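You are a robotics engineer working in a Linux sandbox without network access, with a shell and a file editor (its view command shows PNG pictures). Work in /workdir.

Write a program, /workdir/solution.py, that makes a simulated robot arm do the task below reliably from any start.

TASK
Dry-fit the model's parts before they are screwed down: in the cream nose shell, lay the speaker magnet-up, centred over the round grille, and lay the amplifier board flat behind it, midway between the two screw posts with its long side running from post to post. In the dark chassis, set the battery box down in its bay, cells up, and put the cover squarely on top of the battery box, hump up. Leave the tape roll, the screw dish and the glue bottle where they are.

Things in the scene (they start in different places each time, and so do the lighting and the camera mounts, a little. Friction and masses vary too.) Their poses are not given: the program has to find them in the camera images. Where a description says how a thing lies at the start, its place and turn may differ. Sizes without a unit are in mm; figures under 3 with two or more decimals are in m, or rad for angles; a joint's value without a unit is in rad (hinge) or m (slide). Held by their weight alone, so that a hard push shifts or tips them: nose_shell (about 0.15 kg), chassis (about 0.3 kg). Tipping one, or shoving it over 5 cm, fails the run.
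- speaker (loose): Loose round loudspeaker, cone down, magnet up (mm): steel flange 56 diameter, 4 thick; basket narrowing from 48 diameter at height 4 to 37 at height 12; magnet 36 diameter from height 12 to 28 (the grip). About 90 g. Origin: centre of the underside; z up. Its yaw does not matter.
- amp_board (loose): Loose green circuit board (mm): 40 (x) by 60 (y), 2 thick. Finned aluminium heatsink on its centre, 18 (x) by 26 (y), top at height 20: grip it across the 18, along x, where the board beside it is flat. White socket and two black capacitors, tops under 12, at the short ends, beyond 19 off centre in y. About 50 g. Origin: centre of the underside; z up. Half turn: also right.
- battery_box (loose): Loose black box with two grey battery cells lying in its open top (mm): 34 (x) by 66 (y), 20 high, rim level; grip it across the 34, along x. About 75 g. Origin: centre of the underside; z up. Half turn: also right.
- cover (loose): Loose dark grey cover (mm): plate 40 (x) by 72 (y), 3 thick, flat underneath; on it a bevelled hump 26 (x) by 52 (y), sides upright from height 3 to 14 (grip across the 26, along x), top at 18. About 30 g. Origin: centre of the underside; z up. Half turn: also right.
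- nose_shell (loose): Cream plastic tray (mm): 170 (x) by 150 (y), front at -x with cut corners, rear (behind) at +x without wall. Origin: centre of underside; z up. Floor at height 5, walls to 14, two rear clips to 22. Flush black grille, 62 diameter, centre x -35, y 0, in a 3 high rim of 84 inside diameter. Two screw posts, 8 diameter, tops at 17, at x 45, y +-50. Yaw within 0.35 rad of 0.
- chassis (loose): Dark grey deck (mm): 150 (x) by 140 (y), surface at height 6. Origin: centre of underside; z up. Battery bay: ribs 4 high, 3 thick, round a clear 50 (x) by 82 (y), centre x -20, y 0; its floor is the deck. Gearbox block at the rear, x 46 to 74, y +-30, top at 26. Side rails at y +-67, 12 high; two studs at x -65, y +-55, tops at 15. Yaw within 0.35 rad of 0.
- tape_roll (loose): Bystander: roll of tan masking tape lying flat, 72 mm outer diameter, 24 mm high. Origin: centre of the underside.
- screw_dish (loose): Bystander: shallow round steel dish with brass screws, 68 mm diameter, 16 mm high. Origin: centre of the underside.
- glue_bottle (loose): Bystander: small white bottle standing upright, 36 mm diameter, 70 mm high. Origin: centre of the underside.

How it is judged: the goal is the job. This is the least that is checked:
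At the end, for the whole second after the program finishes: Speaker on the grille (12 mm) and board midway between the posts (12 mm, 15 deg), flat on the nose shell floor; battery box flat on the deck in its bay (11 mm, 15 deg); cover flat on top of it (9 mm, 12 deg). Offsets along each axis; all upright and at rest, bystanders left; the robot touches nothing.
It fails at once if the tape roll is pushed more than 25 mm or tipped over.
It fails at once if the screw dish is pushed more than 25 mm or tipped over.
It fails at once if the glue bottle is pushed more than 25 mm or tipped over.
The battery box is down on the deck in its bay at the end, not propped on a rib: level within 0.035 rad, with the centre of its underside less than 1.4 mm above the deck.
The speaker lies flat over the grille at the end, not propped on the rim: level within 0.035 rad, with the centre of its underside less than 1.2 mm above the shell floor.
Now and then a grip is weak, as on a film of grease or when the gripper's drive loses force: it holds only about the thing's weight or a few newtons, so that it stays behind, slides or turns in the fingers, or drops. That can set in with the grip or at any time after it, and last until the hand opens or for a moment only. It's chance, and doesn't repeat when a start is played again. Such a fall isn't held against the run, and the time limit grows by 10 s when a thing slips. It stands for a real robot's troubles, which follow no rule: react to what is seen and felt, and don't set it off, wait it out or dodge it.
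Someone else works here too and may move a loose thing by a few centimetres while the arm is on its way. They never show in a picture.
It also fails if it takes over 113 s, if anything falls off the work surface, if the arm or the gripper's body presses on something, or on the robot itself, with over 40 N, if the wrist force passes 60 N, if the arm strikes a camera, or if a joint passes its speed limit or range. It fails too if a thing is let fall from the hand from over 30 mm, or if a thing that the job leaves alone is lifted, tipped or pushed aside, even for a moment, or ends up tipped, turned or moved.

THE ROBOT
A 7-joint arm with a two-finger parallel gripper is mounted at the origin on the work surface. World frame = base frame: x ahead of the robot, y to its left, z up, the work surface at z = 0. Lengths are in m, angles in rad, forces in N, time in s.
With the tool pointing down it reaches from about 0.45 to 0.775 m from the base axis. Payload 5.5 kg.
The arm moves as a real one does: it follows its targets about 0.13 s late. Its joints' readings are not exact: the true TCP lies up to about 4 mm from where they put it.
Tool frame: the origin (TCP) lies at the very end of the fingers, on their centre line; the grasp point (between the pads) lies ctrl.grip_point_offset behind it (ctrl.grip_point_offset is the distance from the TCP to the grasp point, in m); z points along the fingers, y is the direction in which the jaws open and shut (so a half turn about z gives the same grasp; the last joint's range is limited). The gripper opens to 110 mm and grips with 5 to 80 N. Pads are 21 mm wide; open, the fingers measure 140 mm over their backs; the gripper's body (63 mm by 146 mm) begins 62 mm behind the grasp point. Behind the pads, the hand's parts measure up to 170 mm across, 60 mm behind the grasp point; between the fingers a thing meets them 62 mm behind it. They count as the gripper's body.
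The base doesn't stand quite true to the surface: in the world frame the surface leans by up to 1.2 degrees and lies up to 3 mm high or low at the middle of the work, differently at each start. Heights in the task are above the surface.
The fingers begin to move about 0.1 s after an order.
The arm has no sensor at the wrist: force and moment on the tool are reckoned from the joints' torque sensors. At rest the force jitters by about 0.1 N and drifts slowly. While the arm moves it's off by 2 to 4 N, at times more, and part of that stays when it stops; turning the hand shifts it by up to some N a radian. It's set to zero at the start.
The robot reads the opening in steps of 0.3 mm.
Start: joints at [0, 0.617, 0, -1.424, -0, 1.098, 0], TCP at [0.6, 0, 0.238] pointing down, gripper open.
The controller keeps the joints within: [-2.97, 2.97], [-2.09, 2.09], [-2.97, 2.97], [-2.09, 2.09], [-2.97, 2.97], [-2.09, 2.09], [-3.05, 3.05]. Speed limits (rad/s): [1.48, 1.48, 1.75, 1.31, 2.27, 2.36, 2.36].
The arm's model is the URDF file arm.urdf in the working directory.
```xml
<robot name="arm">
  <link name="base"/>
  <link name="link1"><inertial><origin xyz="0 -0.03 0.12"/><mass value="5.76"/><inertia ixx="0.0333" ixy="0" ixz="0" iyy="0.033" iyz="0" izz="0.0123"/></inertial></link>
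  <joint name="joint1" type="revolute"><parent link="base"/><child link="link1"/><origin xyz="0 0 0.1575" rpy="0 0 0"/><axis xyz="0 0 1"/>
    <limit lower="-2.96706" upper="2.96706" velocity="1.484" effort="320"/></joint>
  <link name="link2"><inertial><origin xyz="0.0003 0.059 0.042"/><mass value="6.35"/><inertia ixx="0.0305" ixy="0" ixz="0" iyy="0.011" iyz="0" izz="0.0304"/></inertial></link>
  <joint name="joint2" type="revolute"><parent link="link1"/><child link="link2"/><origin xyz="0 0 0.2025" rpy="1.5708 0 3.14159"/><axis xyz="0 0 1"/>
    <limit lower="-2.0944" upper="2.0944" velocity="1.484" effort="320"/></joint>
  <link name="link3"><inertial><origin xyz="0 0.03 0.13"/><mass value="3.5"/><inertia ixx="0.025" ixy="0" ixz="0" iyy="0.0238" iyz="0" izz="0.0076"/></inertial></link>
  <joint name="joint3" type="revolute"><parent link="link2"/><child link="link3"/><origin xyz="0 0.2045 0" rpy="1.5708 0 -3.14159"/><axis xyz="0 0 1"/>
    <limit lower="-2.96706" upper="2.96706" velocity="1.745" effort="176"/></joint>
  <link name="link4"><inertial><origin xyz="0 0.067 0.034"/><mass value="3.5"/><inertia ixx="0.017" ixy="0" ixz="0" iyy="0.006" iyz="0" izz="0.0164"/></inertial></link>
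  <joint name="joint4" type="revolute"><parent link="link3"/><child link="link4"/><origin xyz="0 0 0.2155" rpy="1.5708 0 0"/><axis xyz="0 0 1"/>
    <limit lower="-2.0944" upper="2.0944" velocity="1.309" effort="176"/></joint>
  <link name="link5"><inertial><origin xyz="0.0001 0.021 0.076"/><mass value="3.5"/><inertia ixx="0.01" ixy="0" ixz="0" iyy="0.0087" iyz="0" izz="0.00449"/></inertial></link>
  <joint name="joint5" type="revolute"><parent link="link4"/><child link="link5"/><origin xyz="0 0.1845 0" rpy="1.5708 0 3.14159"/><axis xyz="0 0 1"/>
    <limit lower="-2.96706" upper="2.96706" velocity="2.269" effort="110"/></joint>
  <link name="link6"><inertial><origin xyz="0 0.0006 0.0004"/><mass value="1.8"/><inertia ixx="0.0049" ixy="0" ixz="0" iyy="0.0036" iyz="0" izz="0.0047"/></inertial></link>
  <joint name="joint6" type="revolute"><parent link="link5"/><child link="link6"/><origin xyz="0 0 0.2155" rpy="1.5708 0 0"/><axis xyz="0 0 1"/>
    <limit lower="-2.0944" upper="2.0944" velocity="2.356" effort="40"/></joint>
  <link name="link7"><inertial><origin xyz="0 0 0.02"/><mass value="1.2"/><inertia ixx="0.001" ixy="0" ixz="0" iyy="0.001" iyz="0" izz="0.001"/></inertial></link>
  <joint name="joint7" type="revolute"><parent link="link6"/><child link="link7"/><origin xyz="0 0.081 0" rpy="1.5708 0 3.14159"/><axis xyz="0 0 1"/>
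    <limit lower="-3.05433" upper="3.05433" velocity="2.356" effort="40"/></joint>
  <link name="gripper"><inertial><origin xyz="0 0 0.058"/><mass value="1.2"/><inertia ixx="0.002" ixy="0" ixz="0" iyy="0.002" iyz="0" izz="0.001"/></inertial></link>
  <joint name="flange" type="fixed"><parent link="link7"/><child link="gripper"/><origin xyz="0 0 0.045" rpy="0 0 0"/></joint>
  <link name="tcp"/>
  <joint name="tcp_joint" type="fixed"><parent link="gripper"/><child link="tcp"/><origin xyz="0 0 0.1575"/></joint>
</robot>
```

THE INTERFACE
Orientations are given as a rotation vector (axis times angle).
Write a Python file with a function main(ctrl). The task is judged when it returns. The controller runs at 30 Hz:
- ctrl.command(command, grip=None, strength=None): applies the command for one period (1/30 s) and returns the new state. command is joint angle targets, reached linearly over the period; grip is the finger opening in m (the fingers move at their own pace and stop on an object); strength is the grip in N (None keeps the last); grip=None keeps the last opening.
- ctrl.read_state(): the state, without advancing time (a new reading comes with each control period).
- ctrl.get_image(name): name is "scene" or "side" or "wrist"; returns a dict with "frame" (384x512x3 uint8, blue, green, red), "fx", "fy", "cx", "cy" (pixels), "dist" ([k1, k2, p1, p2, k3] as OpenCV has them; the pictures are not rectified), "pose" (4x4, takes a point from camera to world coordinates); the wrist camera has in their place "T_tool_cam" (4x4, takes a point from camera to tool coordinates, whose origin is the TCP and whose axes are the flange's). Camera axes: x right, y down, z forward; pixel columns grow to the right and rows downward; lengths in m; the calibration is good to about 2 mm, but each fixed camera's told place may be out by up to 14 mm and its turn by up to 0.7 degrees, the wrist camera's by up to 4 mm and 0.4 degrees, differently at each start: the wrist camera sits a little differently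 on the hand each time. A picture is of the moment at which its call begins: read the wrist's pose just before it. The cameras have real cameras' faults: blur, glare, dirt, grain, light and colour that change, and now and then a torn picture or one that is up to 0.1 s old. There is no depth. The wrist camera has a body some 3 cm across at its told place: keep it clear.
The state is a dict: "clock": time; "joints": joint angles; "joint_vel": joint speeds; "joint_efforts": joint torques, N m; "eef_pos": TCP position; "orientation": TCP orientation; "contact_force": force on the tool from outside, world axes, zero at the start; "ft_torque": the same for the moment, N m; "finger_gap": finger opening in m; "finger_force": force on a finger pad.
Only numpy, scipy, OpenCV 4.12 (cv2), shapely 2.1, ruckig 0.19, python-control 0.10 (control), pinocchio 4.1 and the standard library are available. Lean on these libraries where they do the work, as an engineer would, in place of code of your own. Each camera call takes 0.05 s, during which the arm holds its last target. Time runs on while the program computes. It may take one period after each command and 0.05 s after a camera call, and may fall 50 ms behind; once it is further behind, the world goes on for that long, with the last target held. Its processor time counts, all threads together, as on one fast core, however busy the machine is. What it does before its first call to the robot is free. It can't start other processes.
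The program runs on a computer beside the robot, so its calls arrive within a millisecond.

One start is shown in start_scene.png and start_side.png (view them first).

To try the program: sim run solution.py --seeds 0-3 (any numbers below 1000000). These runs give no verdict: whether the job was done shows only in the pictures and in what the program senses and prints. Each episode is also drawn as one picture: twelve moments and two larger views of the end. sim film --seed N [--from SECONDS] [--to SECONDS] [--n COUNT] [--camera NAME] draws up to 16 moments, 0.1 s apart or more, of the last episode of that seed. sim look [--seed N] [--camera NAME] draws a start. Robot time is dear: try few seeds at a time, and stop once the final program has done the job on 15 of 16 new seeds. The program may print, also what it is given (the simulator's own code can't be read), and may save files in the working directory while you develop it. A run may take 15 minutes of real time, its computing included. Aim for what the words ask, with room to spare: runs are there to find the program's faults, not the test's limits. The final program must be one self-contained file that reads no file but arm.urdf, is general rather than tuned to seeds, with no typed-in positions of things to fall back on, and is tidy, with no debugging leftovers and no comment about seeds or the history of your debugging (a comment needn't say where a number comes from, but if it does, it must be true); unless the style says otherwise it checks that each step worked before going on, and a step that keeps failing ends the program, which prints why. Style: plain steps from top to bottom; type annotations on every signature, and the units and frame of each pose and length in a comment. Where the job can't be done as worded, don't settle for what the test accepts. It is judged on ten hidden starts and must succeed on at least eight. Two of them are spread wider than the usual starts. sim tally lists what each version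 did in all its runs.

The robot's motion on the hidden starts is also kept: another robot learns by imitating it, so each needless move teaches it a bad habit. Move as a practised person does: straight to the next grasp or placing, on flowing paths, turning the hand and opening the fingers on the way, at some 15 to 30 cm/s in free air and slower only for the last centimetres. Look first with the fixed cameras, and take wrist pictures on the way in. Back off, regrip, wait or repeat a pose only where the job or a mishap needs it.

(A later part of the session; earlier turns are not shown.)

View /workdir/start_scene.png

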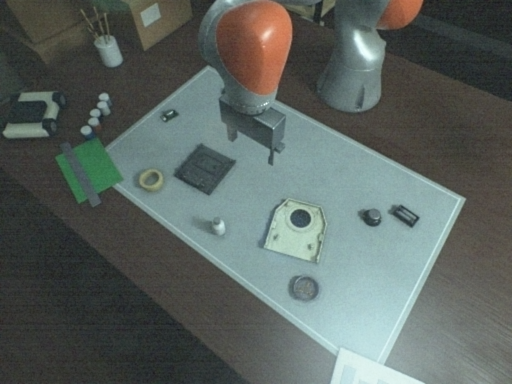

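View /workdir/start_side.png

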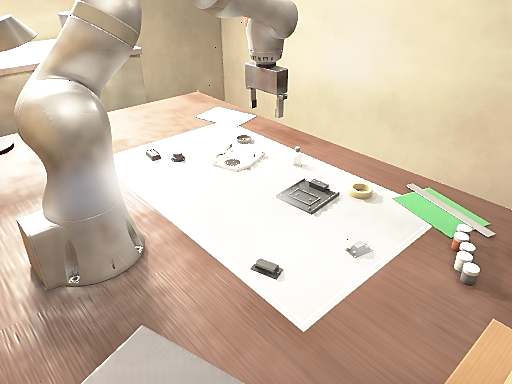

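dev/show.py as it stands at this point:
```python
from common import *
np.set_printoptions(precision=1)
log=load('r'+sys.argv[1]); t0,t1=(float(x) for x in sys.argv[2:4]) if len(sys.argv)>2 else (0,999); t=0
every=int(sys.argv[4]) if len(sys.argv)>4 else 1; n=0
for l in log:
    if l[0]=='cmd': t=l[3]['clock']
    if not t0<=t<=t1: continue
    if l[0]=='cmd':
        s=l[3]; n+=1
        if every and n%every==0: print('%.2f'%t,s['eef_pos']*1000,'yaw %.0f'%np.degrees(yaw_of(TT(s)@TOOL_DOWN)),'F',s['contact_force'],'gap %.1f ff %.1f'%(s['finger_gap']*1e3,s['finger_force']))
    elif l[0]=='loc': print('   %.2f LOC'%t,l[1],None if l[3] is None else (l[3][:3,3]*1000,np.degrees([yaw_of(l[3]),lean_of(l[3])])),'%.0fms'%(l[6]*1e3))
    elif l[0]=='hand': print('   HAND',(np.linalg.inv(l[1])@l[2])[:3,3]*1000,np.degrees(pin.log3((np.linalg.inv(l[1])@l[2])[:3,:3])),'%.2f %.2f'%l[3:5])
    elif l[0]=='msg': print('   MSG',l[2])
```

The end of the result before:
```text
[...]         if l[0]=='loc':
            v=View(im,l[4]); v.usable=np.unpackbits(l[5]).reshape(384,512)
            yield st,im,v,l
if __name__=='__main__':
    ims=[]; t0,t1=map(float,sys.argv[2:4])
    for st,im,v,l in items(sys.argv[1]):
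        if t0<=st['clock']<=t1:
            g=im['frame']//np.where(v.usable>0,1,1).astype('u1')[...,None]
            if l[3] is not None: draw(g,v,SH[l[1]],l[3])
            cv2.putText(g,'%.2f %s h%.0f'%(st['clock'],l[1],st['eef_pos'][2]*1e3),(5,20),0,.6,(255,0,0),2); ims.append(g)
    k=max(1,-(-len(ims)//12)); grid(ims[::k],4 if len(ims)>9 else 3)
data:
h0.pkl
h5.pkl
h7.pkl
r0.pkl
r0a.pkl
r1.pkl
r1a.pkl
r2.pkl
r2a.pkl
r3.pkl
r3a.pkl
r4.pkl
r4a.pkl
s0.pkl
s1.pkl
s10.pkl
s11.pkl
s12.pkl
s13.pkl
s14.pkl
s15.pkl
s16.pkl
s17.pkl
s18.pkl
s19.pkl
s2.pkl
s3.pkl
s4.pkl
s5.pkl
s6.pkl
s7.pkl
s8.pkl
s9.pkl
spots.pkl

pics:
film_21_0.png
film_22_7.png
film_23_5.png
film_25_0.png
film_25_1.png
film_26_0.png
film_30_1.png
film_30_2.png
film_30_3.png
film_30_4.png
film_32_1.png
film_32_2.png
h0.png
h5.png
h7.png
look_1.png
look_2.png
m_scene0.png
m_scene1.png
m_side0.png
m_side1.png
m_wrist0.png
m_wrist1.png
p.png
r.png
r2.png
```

```bash
cd /workdir && tail -32 solution.py; export OMP_NUM_THREADS=1 OPENBLAS_NUM_THREADS=1; python3 dev/show.py 2 0 40 0 | grep -v LOC; python3 dev/show.py 1 0 40 0 | grep -v LOC; sim tally
```

```bash
cd /workdir && export OMP_NUM_THREADS=1 OPENBLAS_NUM_THREADS=1; python3 dev/show.py 2 5 10.5 1
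```

```text
                   width=0.034, tip_heights=(0.008, 0.016))
    cover = Part("cover", COVER, tray=chassis, seat=make_pose([-0.02, 0, 0.026]), goes_on=battery,
                 width=0.026, tip_heights=(0.007, 0.011))
    return Bench([chassis, shell], [speaker, board, battery, cover])


def main(ctrl: Any) -> None:
    """Look round, then fit the parts one by one."""
    bench, arm = lay_out_bench(), Arm(ctrl)
    arm.calibrate_camera()
    scene = arm.fixed_view("scene")
    find_trays(scene, bench.trays)
    find_parts(scene, arm.fixed_view("side"), bench)
    align_with_wrist(arm.wrist_view(), bench)
    try:
        while bench.to_fit():
            part = next_part(arm, bench)
            try:
                fit_part(arm, part, bench)
            except Mishap as mishap:
                print(f"{part.name}: {mishap}")
                part.mishaps += 1
                if part.mishaps > MOST_MISHAPS:
                    raise GiveUp(f"the {part.name} keeps going wrong") from mishap
                if isinstance(mishap, Lost):
                    if not part.recognised:
                        bench.decoys.append(part.pose[:3, 3] * [1, 1, 0])
                    part.pose, part.recognised = None, False
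        print("All four parts are fitted.")
    except GiveUp as reason:
        print(f"Stopped: {reason}.")
    arm.stop()
   MSG likeness [0.74 0.99 0.72 0.86 0.67]
   HAND [-0.2  0.4 -1.4] [ 1.9 -0.   0. ] 0.72 0.43
   HAND [-0.2  0.2 -1.5] [ 1.7 -0.   0. ] 0.68 0.43
   HAND [-0.2  0.2 -1.5] [ 1.7 -0.   0. ] 0.67 0.43
   HAND [-0.2  0.2 -1.5] [ 1.7 -0.   0. ] 0.63 0.43
   HAND [-0.2  0.2 -1.4] [ 1.7 -0.  -0. ] 0.61 0.43
   HAND [-0.2  0.3 -1.3] [ 1.8 -0.   0. ] 0.60 0.43
   MSG amplifier board: seated, seen -0.2 mm and +0.5 mm off centre
   MSG likeness [0.9  0.72 0.77 0.79]
   HAND [0.1 0.6 2.2] [ 0.5 -0.   0. ] 0.42 0.75
   HAND [-0.   0.2 -0.2] [ 2. -0.  0.] 0.41 0.75
   HAND [-0.   0.1 -0.4] [ 2.3 -0.   0. ] 0.38 0.75
   HAND [-0.2 -0.6 -0.9] [ 1.3 -0.   0. ] 0.37 0.75
   HAND [-0.2 -0.8 -1.2] [ 1.2 -0.   0. ] 0.34 0.75
   HAND [-0.2 -0.9 -1.3] [ 1.1 -0.   0. ] 0.32 0.75
   MSG speaker: seated, seen -2.3 mm and +3.0 mm off centre
   MSG likeness [0.95 0.83 0.6 ]
   HAND [-0.  -0.6 -1.3] [ 0.8 -0.  -0. ] 0.28 0.71
   HAND [-0.  -0.3 -1. ] [ 1.1 -0.  -0. ] 0.29 0.71
   HAND [ 0.  -0.2 -0.7] [ 1. -0. -0.] 0.28 0.71
   HAND [ 0.  -0.2 -0.7] [ 1.1 -0.  -0. ] 0.27 0.67
   HAND [ 0.  -2.7 -0.4] [-3.2 -0.   0. ] 0.27 0.64
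   HAND [ 0.  -0.4 -1.1] [ 1.1 -0.  -0. ] 0.27 0.68
   MSG battery box: seated, seen +0.2 mm and -0.1 mm off centre
   MSG likeness [0.96 0.7 ]
   HAND [-0.1 -1.1 -0.3] [ 1.4 -0.  -0. ] 0.32 0.54
   HAND [-0.1 -1.6 -0.2] [-1. -0.  0.] 0.33 0.53
   HAND [ 0.5 -0.2  5.5] [-3.9 -0.  -0. ] 0.33 0.51
   HAND [-0.2 -1.7 -0.5] [-1. -0.  0.] 0.32 0.53
   HAND [ 0.5 -0.1  4.7] [-1.4  0.   0. ] 0.30 0.51
   HAND [0.5 0.1 5.4] [-1.7  0.1  0. ] 0.33 0.51
   HAND [0.1 0.7 3.1] [-1.4  0.   0. ] 0.34 0.49
   MSG cover: seated, seen -0.9 mm and -0.4 mm off centre
   MSG All four parts are fitted.
   MSG likeness [0.57 0.57 0.75 0.68 0.78]
   HAND [ 0.1 -0.4 -3.3] [-0.9 -0.  -0.1] 0.29 0.73
   HAND [ 0.1  1.7 -7.1] [12.4 -0.  -0.2] 0.30 0.83
   HAND [ 0.1  0.7 -8.2] [10.4 -0.  -0.2] 0.28 0.84
   HAND [-0.1 -1.1 -1.4] [-1.2  0.   0. ] 0.28 0.84
   HAND [-0.1 -0.5 -0.6] [ 0.5  0.  -0. ] 0.28 0.85
   HAND [-0.1 -1.2 -1.4] [-1.2  0.   0. ] 0.28 0.85
   MSG battery box: seated, seen +2.8 mm and +0.4 mm off centre
   MSG likeness [0.78 1.01 0.84 0.64]
   HAND [ 0.   0.3 -6.1] [ 4.5 -0.  -0. ] 0.64 0.45
   HAND [ 0.1 -0.5 -1.5] [-6.1 -0.  -0. ] 0.62 0.43
   HAND [ 0.1  0.4 -6.1] [ 5.3 -0.  -0. ] 0.63 0.45
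   HAND [ 0.1  1.7 -8.2] [12.3  0.  -0. ] 0.53 0.47
   HAND [ 0.1 -0.1 -4.9] [ 2.3 -0.  -0.1] 0.48 0.45
   HAND [ 0.1 -0.1 -4.9] [ 2.1 -0.  -0.1] 0.44 0.45
   MSG amplifier board: seated, seen -0.3 mm and -0.8 mm off centre
version 1, dev/snap.py: 4 runs, on seeds 0-3; peak wrist force 0 N, highest fall 0 mm, largest shift of a thing to be left alone 0 mm
version 2, dev/snap.py: 16 runs, on seeds 4-19; peak wrist force 0 N, highest fall 0 mm, largest shift of a thing to be left alone 0 mm
version 3, dev/hover.py: 3 runs, on seeds 0,5,7; peak wrist force 4 N, highest fall 0 mm, largest shift of a thing to be left alone 0 mm
version 4, dev/run.py: 7 runs, on seeds 0-4; peak wrist force 315 N, highest fall 0 mm, largest shift of a thing to be left alone 0 mm
version 5, dev/run.py: 2 runs, on seeds 1-2; peak wrist force 27 N, highest fall 2 mm, largest shift of a thing to be left alone 0 mm
The program as it stands hasn't run.
```

```text
5.00 [ 633.3 -192.   103.6] yaw -6 F [ 0.1 -0.2 -1.8] gap 18.0 ff 15.0
5.03 [ 636.9 -184.   103.6] yaw -4 F [ 0.2 -0.6 -1.9] gap 18.0 ff 15.0
5.07 [ 640.4 -176.   103.6] yaw -2 F [-0.  -1.4 -0.7] gap 18.0 ff 15.0
5.10 [ 643.8 -167.9  103.6] yaw -0 F [ 0.4 -1.7 -1.5] gap 18.0 ff 15.0
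5.13 [ 647.1 -159.8  103.6] yaw 2 F [-0.  -1.5 -0.4] gap 18.0 ff 15.0
5.17 [ 650.3 -151.6  103.6] yaw 4 F [ 0.7 -1.1 -0.6] gap 18.0 ff 15.0
5.20 [ 653.3 -143.4  103.6] yaw 5 F [-0.5 -1.1 -0.2] gap 18.0 ff 15.0
5.23 [ 656.3 -135.2  103.6] yaw 7 F [-0.5 -1.2 -0.1] gap 18.0 ff 15.0
5.27 [ 659.1 -126.9  103.6] yaw 9 F [ 0.3 -1.3 -0.9] gap 18.0 ff 15.0
5.30 [ 661.9 -118.6  103.6] yaw 11 F [-0.2 -0.  -0.6] gap 18.0 ff 15.0
5.33 [ 664.5 -110.3  103.6] yaw 13 F [-0.  -0.9 -0.5] gap 18.0 ff 15.0
5.37 [ 667.  -101.9  103.6] yaw 15 F [-0.7  0.4  0.1] gap 18.0 ff 15.0
5.40 [669.5 -93.5 103.6] yaw 17 F [ 0.1 -0.4  0.3] gap 18.0 ff 15.0
5.43 [671.8 -85.  103.6] yaw 19 F [-0.1 -0.  -0. ] gap 18.0 ff 15.0
5.47 [674.  -76.6 103.6] yaw 21 F [ 0.1 -1.3 -0.9] gap 18.0 ff 15.0
5.50 [676.  -68.1 103.6] yaw 23 F [-0.  -0.6 -0.3] gap 18.0 ff 15.0
5.53 [678.  -59.5 103.6] yaw 24 F [-0.2 -0.1 -1. ] gap 18.0 ff 15.0
5.57 [679.9 -51.  103.6] yaw 26 F [0.3 0.2 0. ] gap 18.0 ff 15.0
5.60 [681.6 -42.4 103.6] yaw 28 F [ 0.7 -0.3 -1.1] gap 18.0 ff 15.0
5.63 [683.3 -33.8 103.6] yaw 30 F [ 0.3 -0.5 -0.5] gap 18.0 ff 15.0
5.67 [684.8 -25.2 103.6] yaw 32 F [ 0.7 -0.3 -0.4] gap 18.0 ff 15.0
5.70 [686.3 -16.6 103.6] yaw 34 F [ 0.9 -0.4  0.5] gap 18.0 ff 15.0
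5.73 [687.6  -7.9 103.6] yaw 36 F [ 0.7 -1.1 -0.2] gap 18.0 ff 15.0
5.77 [688.8   0.8 103.6] yaw 38 F [ 0.5 -0.8  0.2] gap 18.0 ff 15.0
5.80 [689.9   9.4 103.6] yaw 39 F [-0.1  0.1  0.1] gap 18.0 ff 15.0
5.83 [690.8  18.1 103.6] yaw 41 F [ 0.1 -0.2  0.1] gap 18.0 ff 15.0
5.87 [691.7  26.8 103.6] yaw 43 F [ 0.3 -0.6 -0.2] gap 18.0 ff 15.0
5.90 [692.5  35.6 103.6] yaw 45 F [-0.9  1.6 -0.4] gap 18.0 ff 15.0
5.93 [693.1  44.3 103.6] yaw 47 F [-0.5  0.4 -0.4] gap 18.0 ff 15.0
5.97 [693.7  53.  103.6] yaw 49 F [ 0.3  1.1 -0.3] gap 18.0 ff 15.0
6.00 [694.1  61.8 103.6] yaw 50 F [ 0.3  0.8 -0.5] gap 18.0 ff 15.0
6.03 [694.4  70.5 103.6] yaw 52 F [ 0.7  0.8 -1. ] gap 18.0 ff 15.0
6.07 [694.6  79.2 103.6] yaw 54 F [ 0.1  0.7 -0.8] gap 18.0 ff 15.0
6.10 [694.8  88.  103.6] yaw 56 F [ 0.5  1.4 -1.2] gap 18.0 ff 15.0
6.13 [694.8  96.7 103.6] yaw 58 F [ 0.2  0.3 -0.4] gap 18.0 ff 15.0
6.17 [694.7 105.3 103.6] yaw 60 F [ 0.5  1.  -0.6] gap 18.0 ff 15.0
6.20 [694.5 113.6 103.6] yaw 61 F [ 0.9  1.3 -0.5] gap 18.0 ff 15.0
6.23 [694.3 121.6 103.5] yaw 63 F [ 1.2  1.7 -0.1] gap 18.0 ff 15.0
6.27 [694.2 128.9 103.3] yaw 65 F [ 0.5  1.1 -0.8] gap 18.0 ff 15.0
6.30 [694.2 135.5 102.8] yaw 67 F [ 1.   0.6 -0. ] gap 18.0 ff 15.0
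6.33 [694.2 141.4 101.7] yaw 68 F [1.  1.6 0.3] gap 18.0 ff 15.0
6.37 [694.4 146.5 100. ] yaw 70 F [-0.3  2.2  0.4] gap 18.0 ff 15.0
6.40 [694.7 150.8  97.5] yaw 71 F [-0.4  2.8  1.3] gap 18.0 ff 15.0
6.43 [695.  154.3  94.2] yaw 72 F [-0.9  2.9  1.6] gap 18.0 ff 15.0
   HAND [-0.2  0.4 -1.4] [ 1.9 -0.   0. ] 0.72 0.43
   6.43 LOC nose shell (array([653.3, 174.1,   4.6]), array([-16.6,   0. ])) 47ms
6.52 [695.7 159.4  83.6] yaw 73 F [-2.3  1.6 -2.4] gap 18.0 ff 15.0
6.55 [695.8 160.3  79.9] yaw 73 F [-0.9  1.7  0.3] gap 18.0 ff 15.0
6.58 [696.  160.8  76.1] yaw 73 F [-0.7  1.7 -0.7] gap 18.0 ff 15.0
6.62 [696.1 161.1  72.3] yaw 74 F [-1.5  1.9 -1. ] gap 18.0 ff 15.0
   HAND [-0.2  0.2 -1.5] [ 1.7 -0.   0. ] 0.68 0.43
   6.62 LOC nose shell (array([653.5, 175.2,   4.1]), array([-16.1,   0. ])) 46ms
6.70 [696.2 161.2  63.7] yaw 73 F [-0.6  1.  -2.1] gap 18.0 ff 15.0
6.73 [696.3 161.3  61.1] yaw 73 F [ 0.2  1.3 -0.4] gap 18.0 ff 15.0
6.77 [696.4 161.3  58.3] yaw 73 F [ 1.   1.4 -0.6] gap 18.0 ff 15.0
6.80 [696.5 161.5  55.3] yaw 74 F [ 0.7  1.  -0.4] gap 18.0 ff 15.0
   HAND [-0.2  0.2 -1.5] [ 1.7 -0.   0. ] 0.67 0.43
   6.80 LOC nose shell (array([653.3, 175.1,   4.3]), array([-16.3,   0. ])) 44ms
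6.88 [696.5 161.9  47.6] yaw 74 F [ 0.4  2.  -1.3] gap 18.0 ff 15.0
6.92 [696.5 162.   45.2] yaw 74 F [ 0.2  1.9 -0.2] gap 18.0 ff 15.0
6.95 [696.6 162.1  42.8] yaw 74 F [-0.1  2.1 -0.2] gap 18.0 ff 15.0
6.98 [696.6 162.2  40.5] yaw 74 F [-0.2  1.7  0.2] gap 18.0 ff 15.0
   HAND [-0.2  0.2 -1.5] [ 1.7 -0.   0. ] 0.63 0.43
   6.98 LOC nose shell (array([653.2, 175.1,   4.4]), array([-16.3,   0. ])) 35ms
7.07 [696.5 162.4  35.2] yaw 74 F [-0.9  1.2 -1. ] gap 18.0 ff 15.0
7.10 [696.5 162.5  33.6] yaw 74 F [-0.9  1.1  0.2] gap 18.0 ff 15.0
7.13 [696.5 162.5  32. ] yaw 74 F [-0.6  1.6  0.2] gap 18.0 ff 15.0
7.17 [696.5 162.5  30.4] yaw 74 F [-0.8  1.5  0.2] gap 18.0 ff 15.0
   HAND [-0.2  0.2 -1.4] [ 1.7 -0.  -0. ] 0.61 0.43
   7.17 LOC nose shell (array([653.2, 175.2,   4.5]), array([-16.3,   0. ])) 47ms
7.25 [696.4 162.5  27. ] yaw 74 F [-2.   1.7 -0.2] gap 18.0 ff 15.0
7.28 [696.4 162.5  25.9] yaw 74 F [-1.7  1.7  0.8] gap 18.0 ff 15.0
7.32 [696.4 162.5  24.9] yaw 74 F [-1.8  1.6  0.3] gap 18.0 ff 15.0
7.35 [696.4 162.5  23.8] yaw 74 F [-1.7  2.3 -0.1] gap 18.0 ff 15.0
   HAND [-0.2  0.3 -1.3] [ 1.8 -0.   0. ] 0.60 0.43
   7.35 LOC nose shell (array([653.2, 175.1,   4.4]), array([-16.4,   0. ])) 43ms
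7.43 [696.4 162.5  21.6] yaw 74 F [-1.1  2.3 -0.1] gap 18.0 ff 15.0
7.47 [696.4 162.5  20.9] yaw 74 F [-1.3  2.5  0. ] gap 18.0 ff 15.0
7.50 [696.4 162.5  20.2] yaw 74 F [-1.5  2.4 -0.1] gap 18.0 ff 15.0
7.53 [696.4 162.5  19.6] yaw 74 F [-1.2  1.9 -0.2] gap 18.0 ff 15.0
7.57 [696.4 162.5  18.9] yaw 74 F [-1.8  2.2 -0.1] gap 18.0 ff 15.0
7.60 [696.4 162.5  18.3] yaw 74 F [-1.4  2.   0. ] gap 18.0 ff 15.0
7.63 [696.4 162.5  17.8] yaw 74 F [-2.2  1.5  2.2] gap 18.0 ff 15.0
7.67 [696.4 162.5  17.4] yaw 74 F [-2.6  1.1  6.9] gap 18.0 ff 15.0
7.70 [696.4 162.4  17.4] yaw 74 F [-1.9  1.8  4.5] gap 18.0 ff 15.0
7.73 [696.5 162.5  17.8] yaw 74 F [-1.3  1.9 -0.5] gap 18.0 ff 15.0
7.77 [696.4 162.5  18.1] yaw 74 F [-1.4  1.9  0.1] gap 22.7 ff 0.0
7.80 [696.4 162.5  18.3] yaw 74 F [-1.4  2.1 -0.1] gap 30.2 ff 0.0
7.83 [696.4 162.5  18.5] yaw 74 F [-1.2  1.9 -0.1] gap 34.2 ff 0.0
   7.83 LOC amplifier board (array([696.4, 163. ,  10.6]), array([-16.6,   0. ])) 32ms
   MSG amplifier board: seated, seen -0.2 mm and +0.5 mm off centre
7.92 [696.4 162.5  18.7] yaw 74 F [-1.3  1.9 -0.3] gap 37.3 ff 0.0
7.95 [696.4 162.5  18.8] yaw 74 F [-1.3  1.9 -0.3] gap 37.6 ff 0.0
7.98 [696.4 162.5  18.8] yaw 74 F [-1.2  1.8 -0.5] gap 38.0 ff 0.0
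8.02 [696.4 162.5  19.1] yaw 74 F [-1.1  1.7 -0.9] gap 38.0 ff 0.0
8.05 [696.3 162.5  19.6] yaw 74 F [-0.9  2.2 -1.4] gap 38.0 ff 0.0
8.08 [696.3 162.4  20.7] yaw 74 F [-1.2  2.3 -1.5] gap 38.0 ff 0.0
8.12 [696.2 162.4  22.4] yaw 74 F [-1.1  2.2 -2. ] gap 38.0 ff 0.0
8.15 [696.2 162.4  25.1] yaw 74 F [-1.1  1.6 -2.3] gap 38.0 ff 0.0
8.18 [696.2 162.4  28.7] yaw 74 F [-1.1  1.7 -2.7] gap 38.0 ff 0.0
8.22 [696.2 162.4  33.2] yaw 74 F [-0.9  1.9 -2.7] gap 38.0 ff 0.0
8.25 [696.2 162.4  38.6] yaw 74 F [-1.2  2.1 -2. ] gap 38.0 ff 0.0
8.28 [696.3 162.5  44.7] yaw 74 F [-0.8  1.1 -1.6] gap 38.0 ff 0.0
8.32 [696.3 162.5  51.3] yaw 74 F [ 0.2  1.1 -2.1] gap 38.0 ff 0.0
8.35 [696.2 162.7  58.2] yaw 74 F [ 0.   0.9 -1. ] gap 42.7 ff 0.0
8.38 [695.8 163.1  65.2] yaw 74 F [ 0.7  0.7 -0. ] gap 49.5 ff 0.0
8.42 [695.3 164.   72.1] yaw 74 F [ 1.5 -0.3 -0.5] gap 52.9 ff 0.0
8.45 [694.4 165.4  78.8] yaw 74 F [ 2.  -0.2  0.1] gap 54.2 ff 0.0
8.48 [693.4 167.6  85.1] yaw 74 F [ 1.5 -0.8  1.3] gap 55.3 ff 0.0
8.52 [692.1 170.5  90.6] yaw 74 F [ 0.5 -0.9  1. ] gap 55.6 ff 0.0
8.55 [690.6 174.2  95.2] yaw 75 F [-0.1 -1.3  0.8] gap 55.9 ff 0.0
8.58 [688.7 178.7  98.9] yaw 75 F [-0.2 -1.   0.3] gap 55.9 ff 0.0
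8.62 [686.7 183.9 101.7] yaw 76 F [-0.  -1.8  1.5] gap 55.9 ff 0.0
8.65 [684.3 190.  103.6] yaw 76 F [ 0.8 -1.4  1.6] gap 55.9 ff 0.0
8.68 [681.6 196.6 104.8] yaw 77 F [ 0.5 -0.1  0.8] gap 55.9 ff 0.0
8.72 [678.8 203.8 105.6] yaw 77 F [-0.1 -0.3 -0.4] gap 55.9 ff 0.0
8.75 [675.7 211.4 106.1] yaw 78 F [ 0.8 -0.  -0.9] gap 55.9 ff 0.0
8.78 [672.5 219.1 106.3] yaw 79 F [ 0.9  0.1 -1. ] gap 55.9 ff 0.0
8.82 [669.1 226.9 106.5] yaw 79 F [ 0.8  0.  -0.1] gap 55.9 ff 0.0
8.85 [665.7 234.7 106.6] yaw 80 F [0.3 1.5 1. ] gap 55.9 ff 0.0
8.88 [662.1 242.6 106.6] yaw 81 F [ 0.8  1.8 -0.5] gap 55.9 ff 0.0
8.92 [658.5 250.4 106.7] yaw 81 F [ 1.1  0.7 -0.7] gap 55.9 ff 0.0
8.95 [654.7 258.2 106.7] yaw 82 F [ 0.4  1.9 -1.4] gap 55.9 ff 0.0
8.98 [650.8 266.  106.7] yaw 83 F [0.6 1.6 0.1] gap 55.9 ff 0.0
9.02 [646.9 273.7 106.7] yaw 83 F [-0.8  0.8  0.3] gap 55.9 ff 0.0
9.05 [642.8 281.4 106.7] yaw 84 F [-0.3  1.4 -0. ] gap 55.9 ff 0.0
9.08 [638.7 289.  106.7] yaw 85 F [-0.2  2.3 -0.2] gap 55.9 ff 0.0
9.12 [634.6 296.3 106.7] yaw 86 F [-0.4  2.4  0.6] gap 55.9 ff 0.0
9.15 [630.5 303.4 106.6] yaw 86 F [-0.7  1.  -0.3] gap 55.9 ff 0.0
9.18 [626.5 310.  106.4] yaw 87 F [-1.2  1.5  0.2] gap 55.9 ff 0.0
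9.22 [622.8 316.  106. ] yaw 87 F [-1.2  1.8  0.6] gap 55.9 ff 0.0
9.25 [619.3 321.3 105. ] yaw 88 F [-0.6  2.6  0.3] gap 55.9 ff 0.0
9.28 [616.2 325.9 103.3] yaw 88 F [-0.6  2.1  1.2] gap 55.9 ff 0.0
9.32 [613.4 329.7 101. ] yaw 89 F [-1.7  2.7  1.5] gap 55.9 ff 0.0
9.35 [611.  332.8  97.8] yaw 89 F [-1.2  3.2  2.8] gap 55.9 ff 0.0
   9.35 LOC speaker (array([626.1, 335.3,   7. ]), array([0., 0.])) 30ms
9.43 [606.5 337.5  87.4] yaw 90 F [-2.6  2.2 -0.7] gap 55.9 ff 0.0
9.47 [605.7 338.3  83.7] yaw 90 F [-2.   2.   1.5] gap 55.9 ff 0.0
9.50 [605.4 338.7  79.9] yaw 90 F [-2.4  1.8  0.2] gap 55.9 ff 0.0
9.53 [605.8 338.7  76.2] yaw 90 F [-3.8  0.6 -0.6] gap 55.9 ff 0.0
   9.53 LOC speaker (array([625. , 336.9,   6.6]), array([3.8, 0. ])) 20ms
   MSG likeness [0.9  0.72 0.77 0.79]
9.62 [609.6 338.2  70.2] yaw 90 F [-2.1  1.2 -0.6] gap 55.9 ff 0.0
9.65 [611.5 338.   69.2] yaw 89 F [-2.4  1.5 -0.1] gap 55.9 ff 0.0
9.68 [613.9 337.9  68.9] yaw 89 F [-1.4  1.8 -0.2] gap 55.9 ff 0.0
9.72 [616.4 337.8  69. ] yaw 89 F [-0.8  1.7  0.8] gap 55.9 ff 0.0
   9.72 LOC speaker (array([623.9, 336.6,   5.8]), array([5.1, 0. ])) 24ms
9.80 [621.8 337.5  69.3] yaw 89 F [-0.8  1.8  1. ] gap 55.9 ff 0.0
9.83 [623.1 337.3  68.9] yaw 89 F [-0.8  2.6  2. ] gap 55.9 ff 0.0
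9.87 [624.1 337.   67.8] yaw 89 F [-0.5  2.   1.7] gap 55.9 ff 0.0
9.90 [624.7 336.8  65.9] yaw 89 F [-0.8  1.2  0.9] gap 55.9 ff 0.0
   9.90 LOC speaker (array([624.8, 336.9,   6.5]), array([5.9, 0. ])) 28ms
9.98 [625.  336.5  58.8] yaw 89 F [-0.9  0.7 -1.4] gap 55.9 ff 0.0
10.02 [625.  336.6  56.2] yaw 89 F [-1.   1.3  0.5] gap 55.9 ff 0.0
10.05 [624.9 336.7  53.5] yaw 89 F [-0.6  1.7  0.1] gap 55.9 ff 0.0
10.08 [624.9 336.8  50.9] yaw 89 F [-0.8  1.8 -0.6] gap 55.9 ff 0.0
   10.08 LOC speaker (array([624.7, 336.9,   6.4]), array([4.8, 0. ])) 24ms
10.17 [624.7 336.8  44.8] yaw 89 F [-0.6  1.2 -1.6] gap 55.9 ff 0.0
10.20 [624.7 336.9  42.9] yaw 89 F [-0.3  1.4 -0.1] gap 55.9 ff 0.0
10.23 [624.7 336.9  40.9] yaw 89 F [-0.4  1.  -0.5] gap 55.9 ff 0.0
10.27 [624.7 336.9  39.1] yaw 89 F [-0.5  1.1 -1. ] gap 55.9 ff 0.0
   10.27 LOC speaker (array([624.6, 336.9,   6.4]), array([2.9, 0. ])) 31ms
10.35 [624.6 336.9  34.8] yaw 89 F [-0.6  1.4 -1.4] gap 55.9 ff 0.0
10.38 [624.6 336.9  33.5] yaw 89 F [-0.4  1.5 -0.2] gap 55.9 ff 0.0
10.42 [624.7 336.9  32.3] yaw 89 F [-0.4  1.2 -0.4] gap 55.9 ff 0.0
10.45 [624.7 336.9  31. ] yaw 89 F [-0.3  1.2 -0.6] gap 55.9 ff 0.0
   10.45 LOC speaker (array([624.6, 337. ,   6.7]), array([2.1, 0. ])) 23ms
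```

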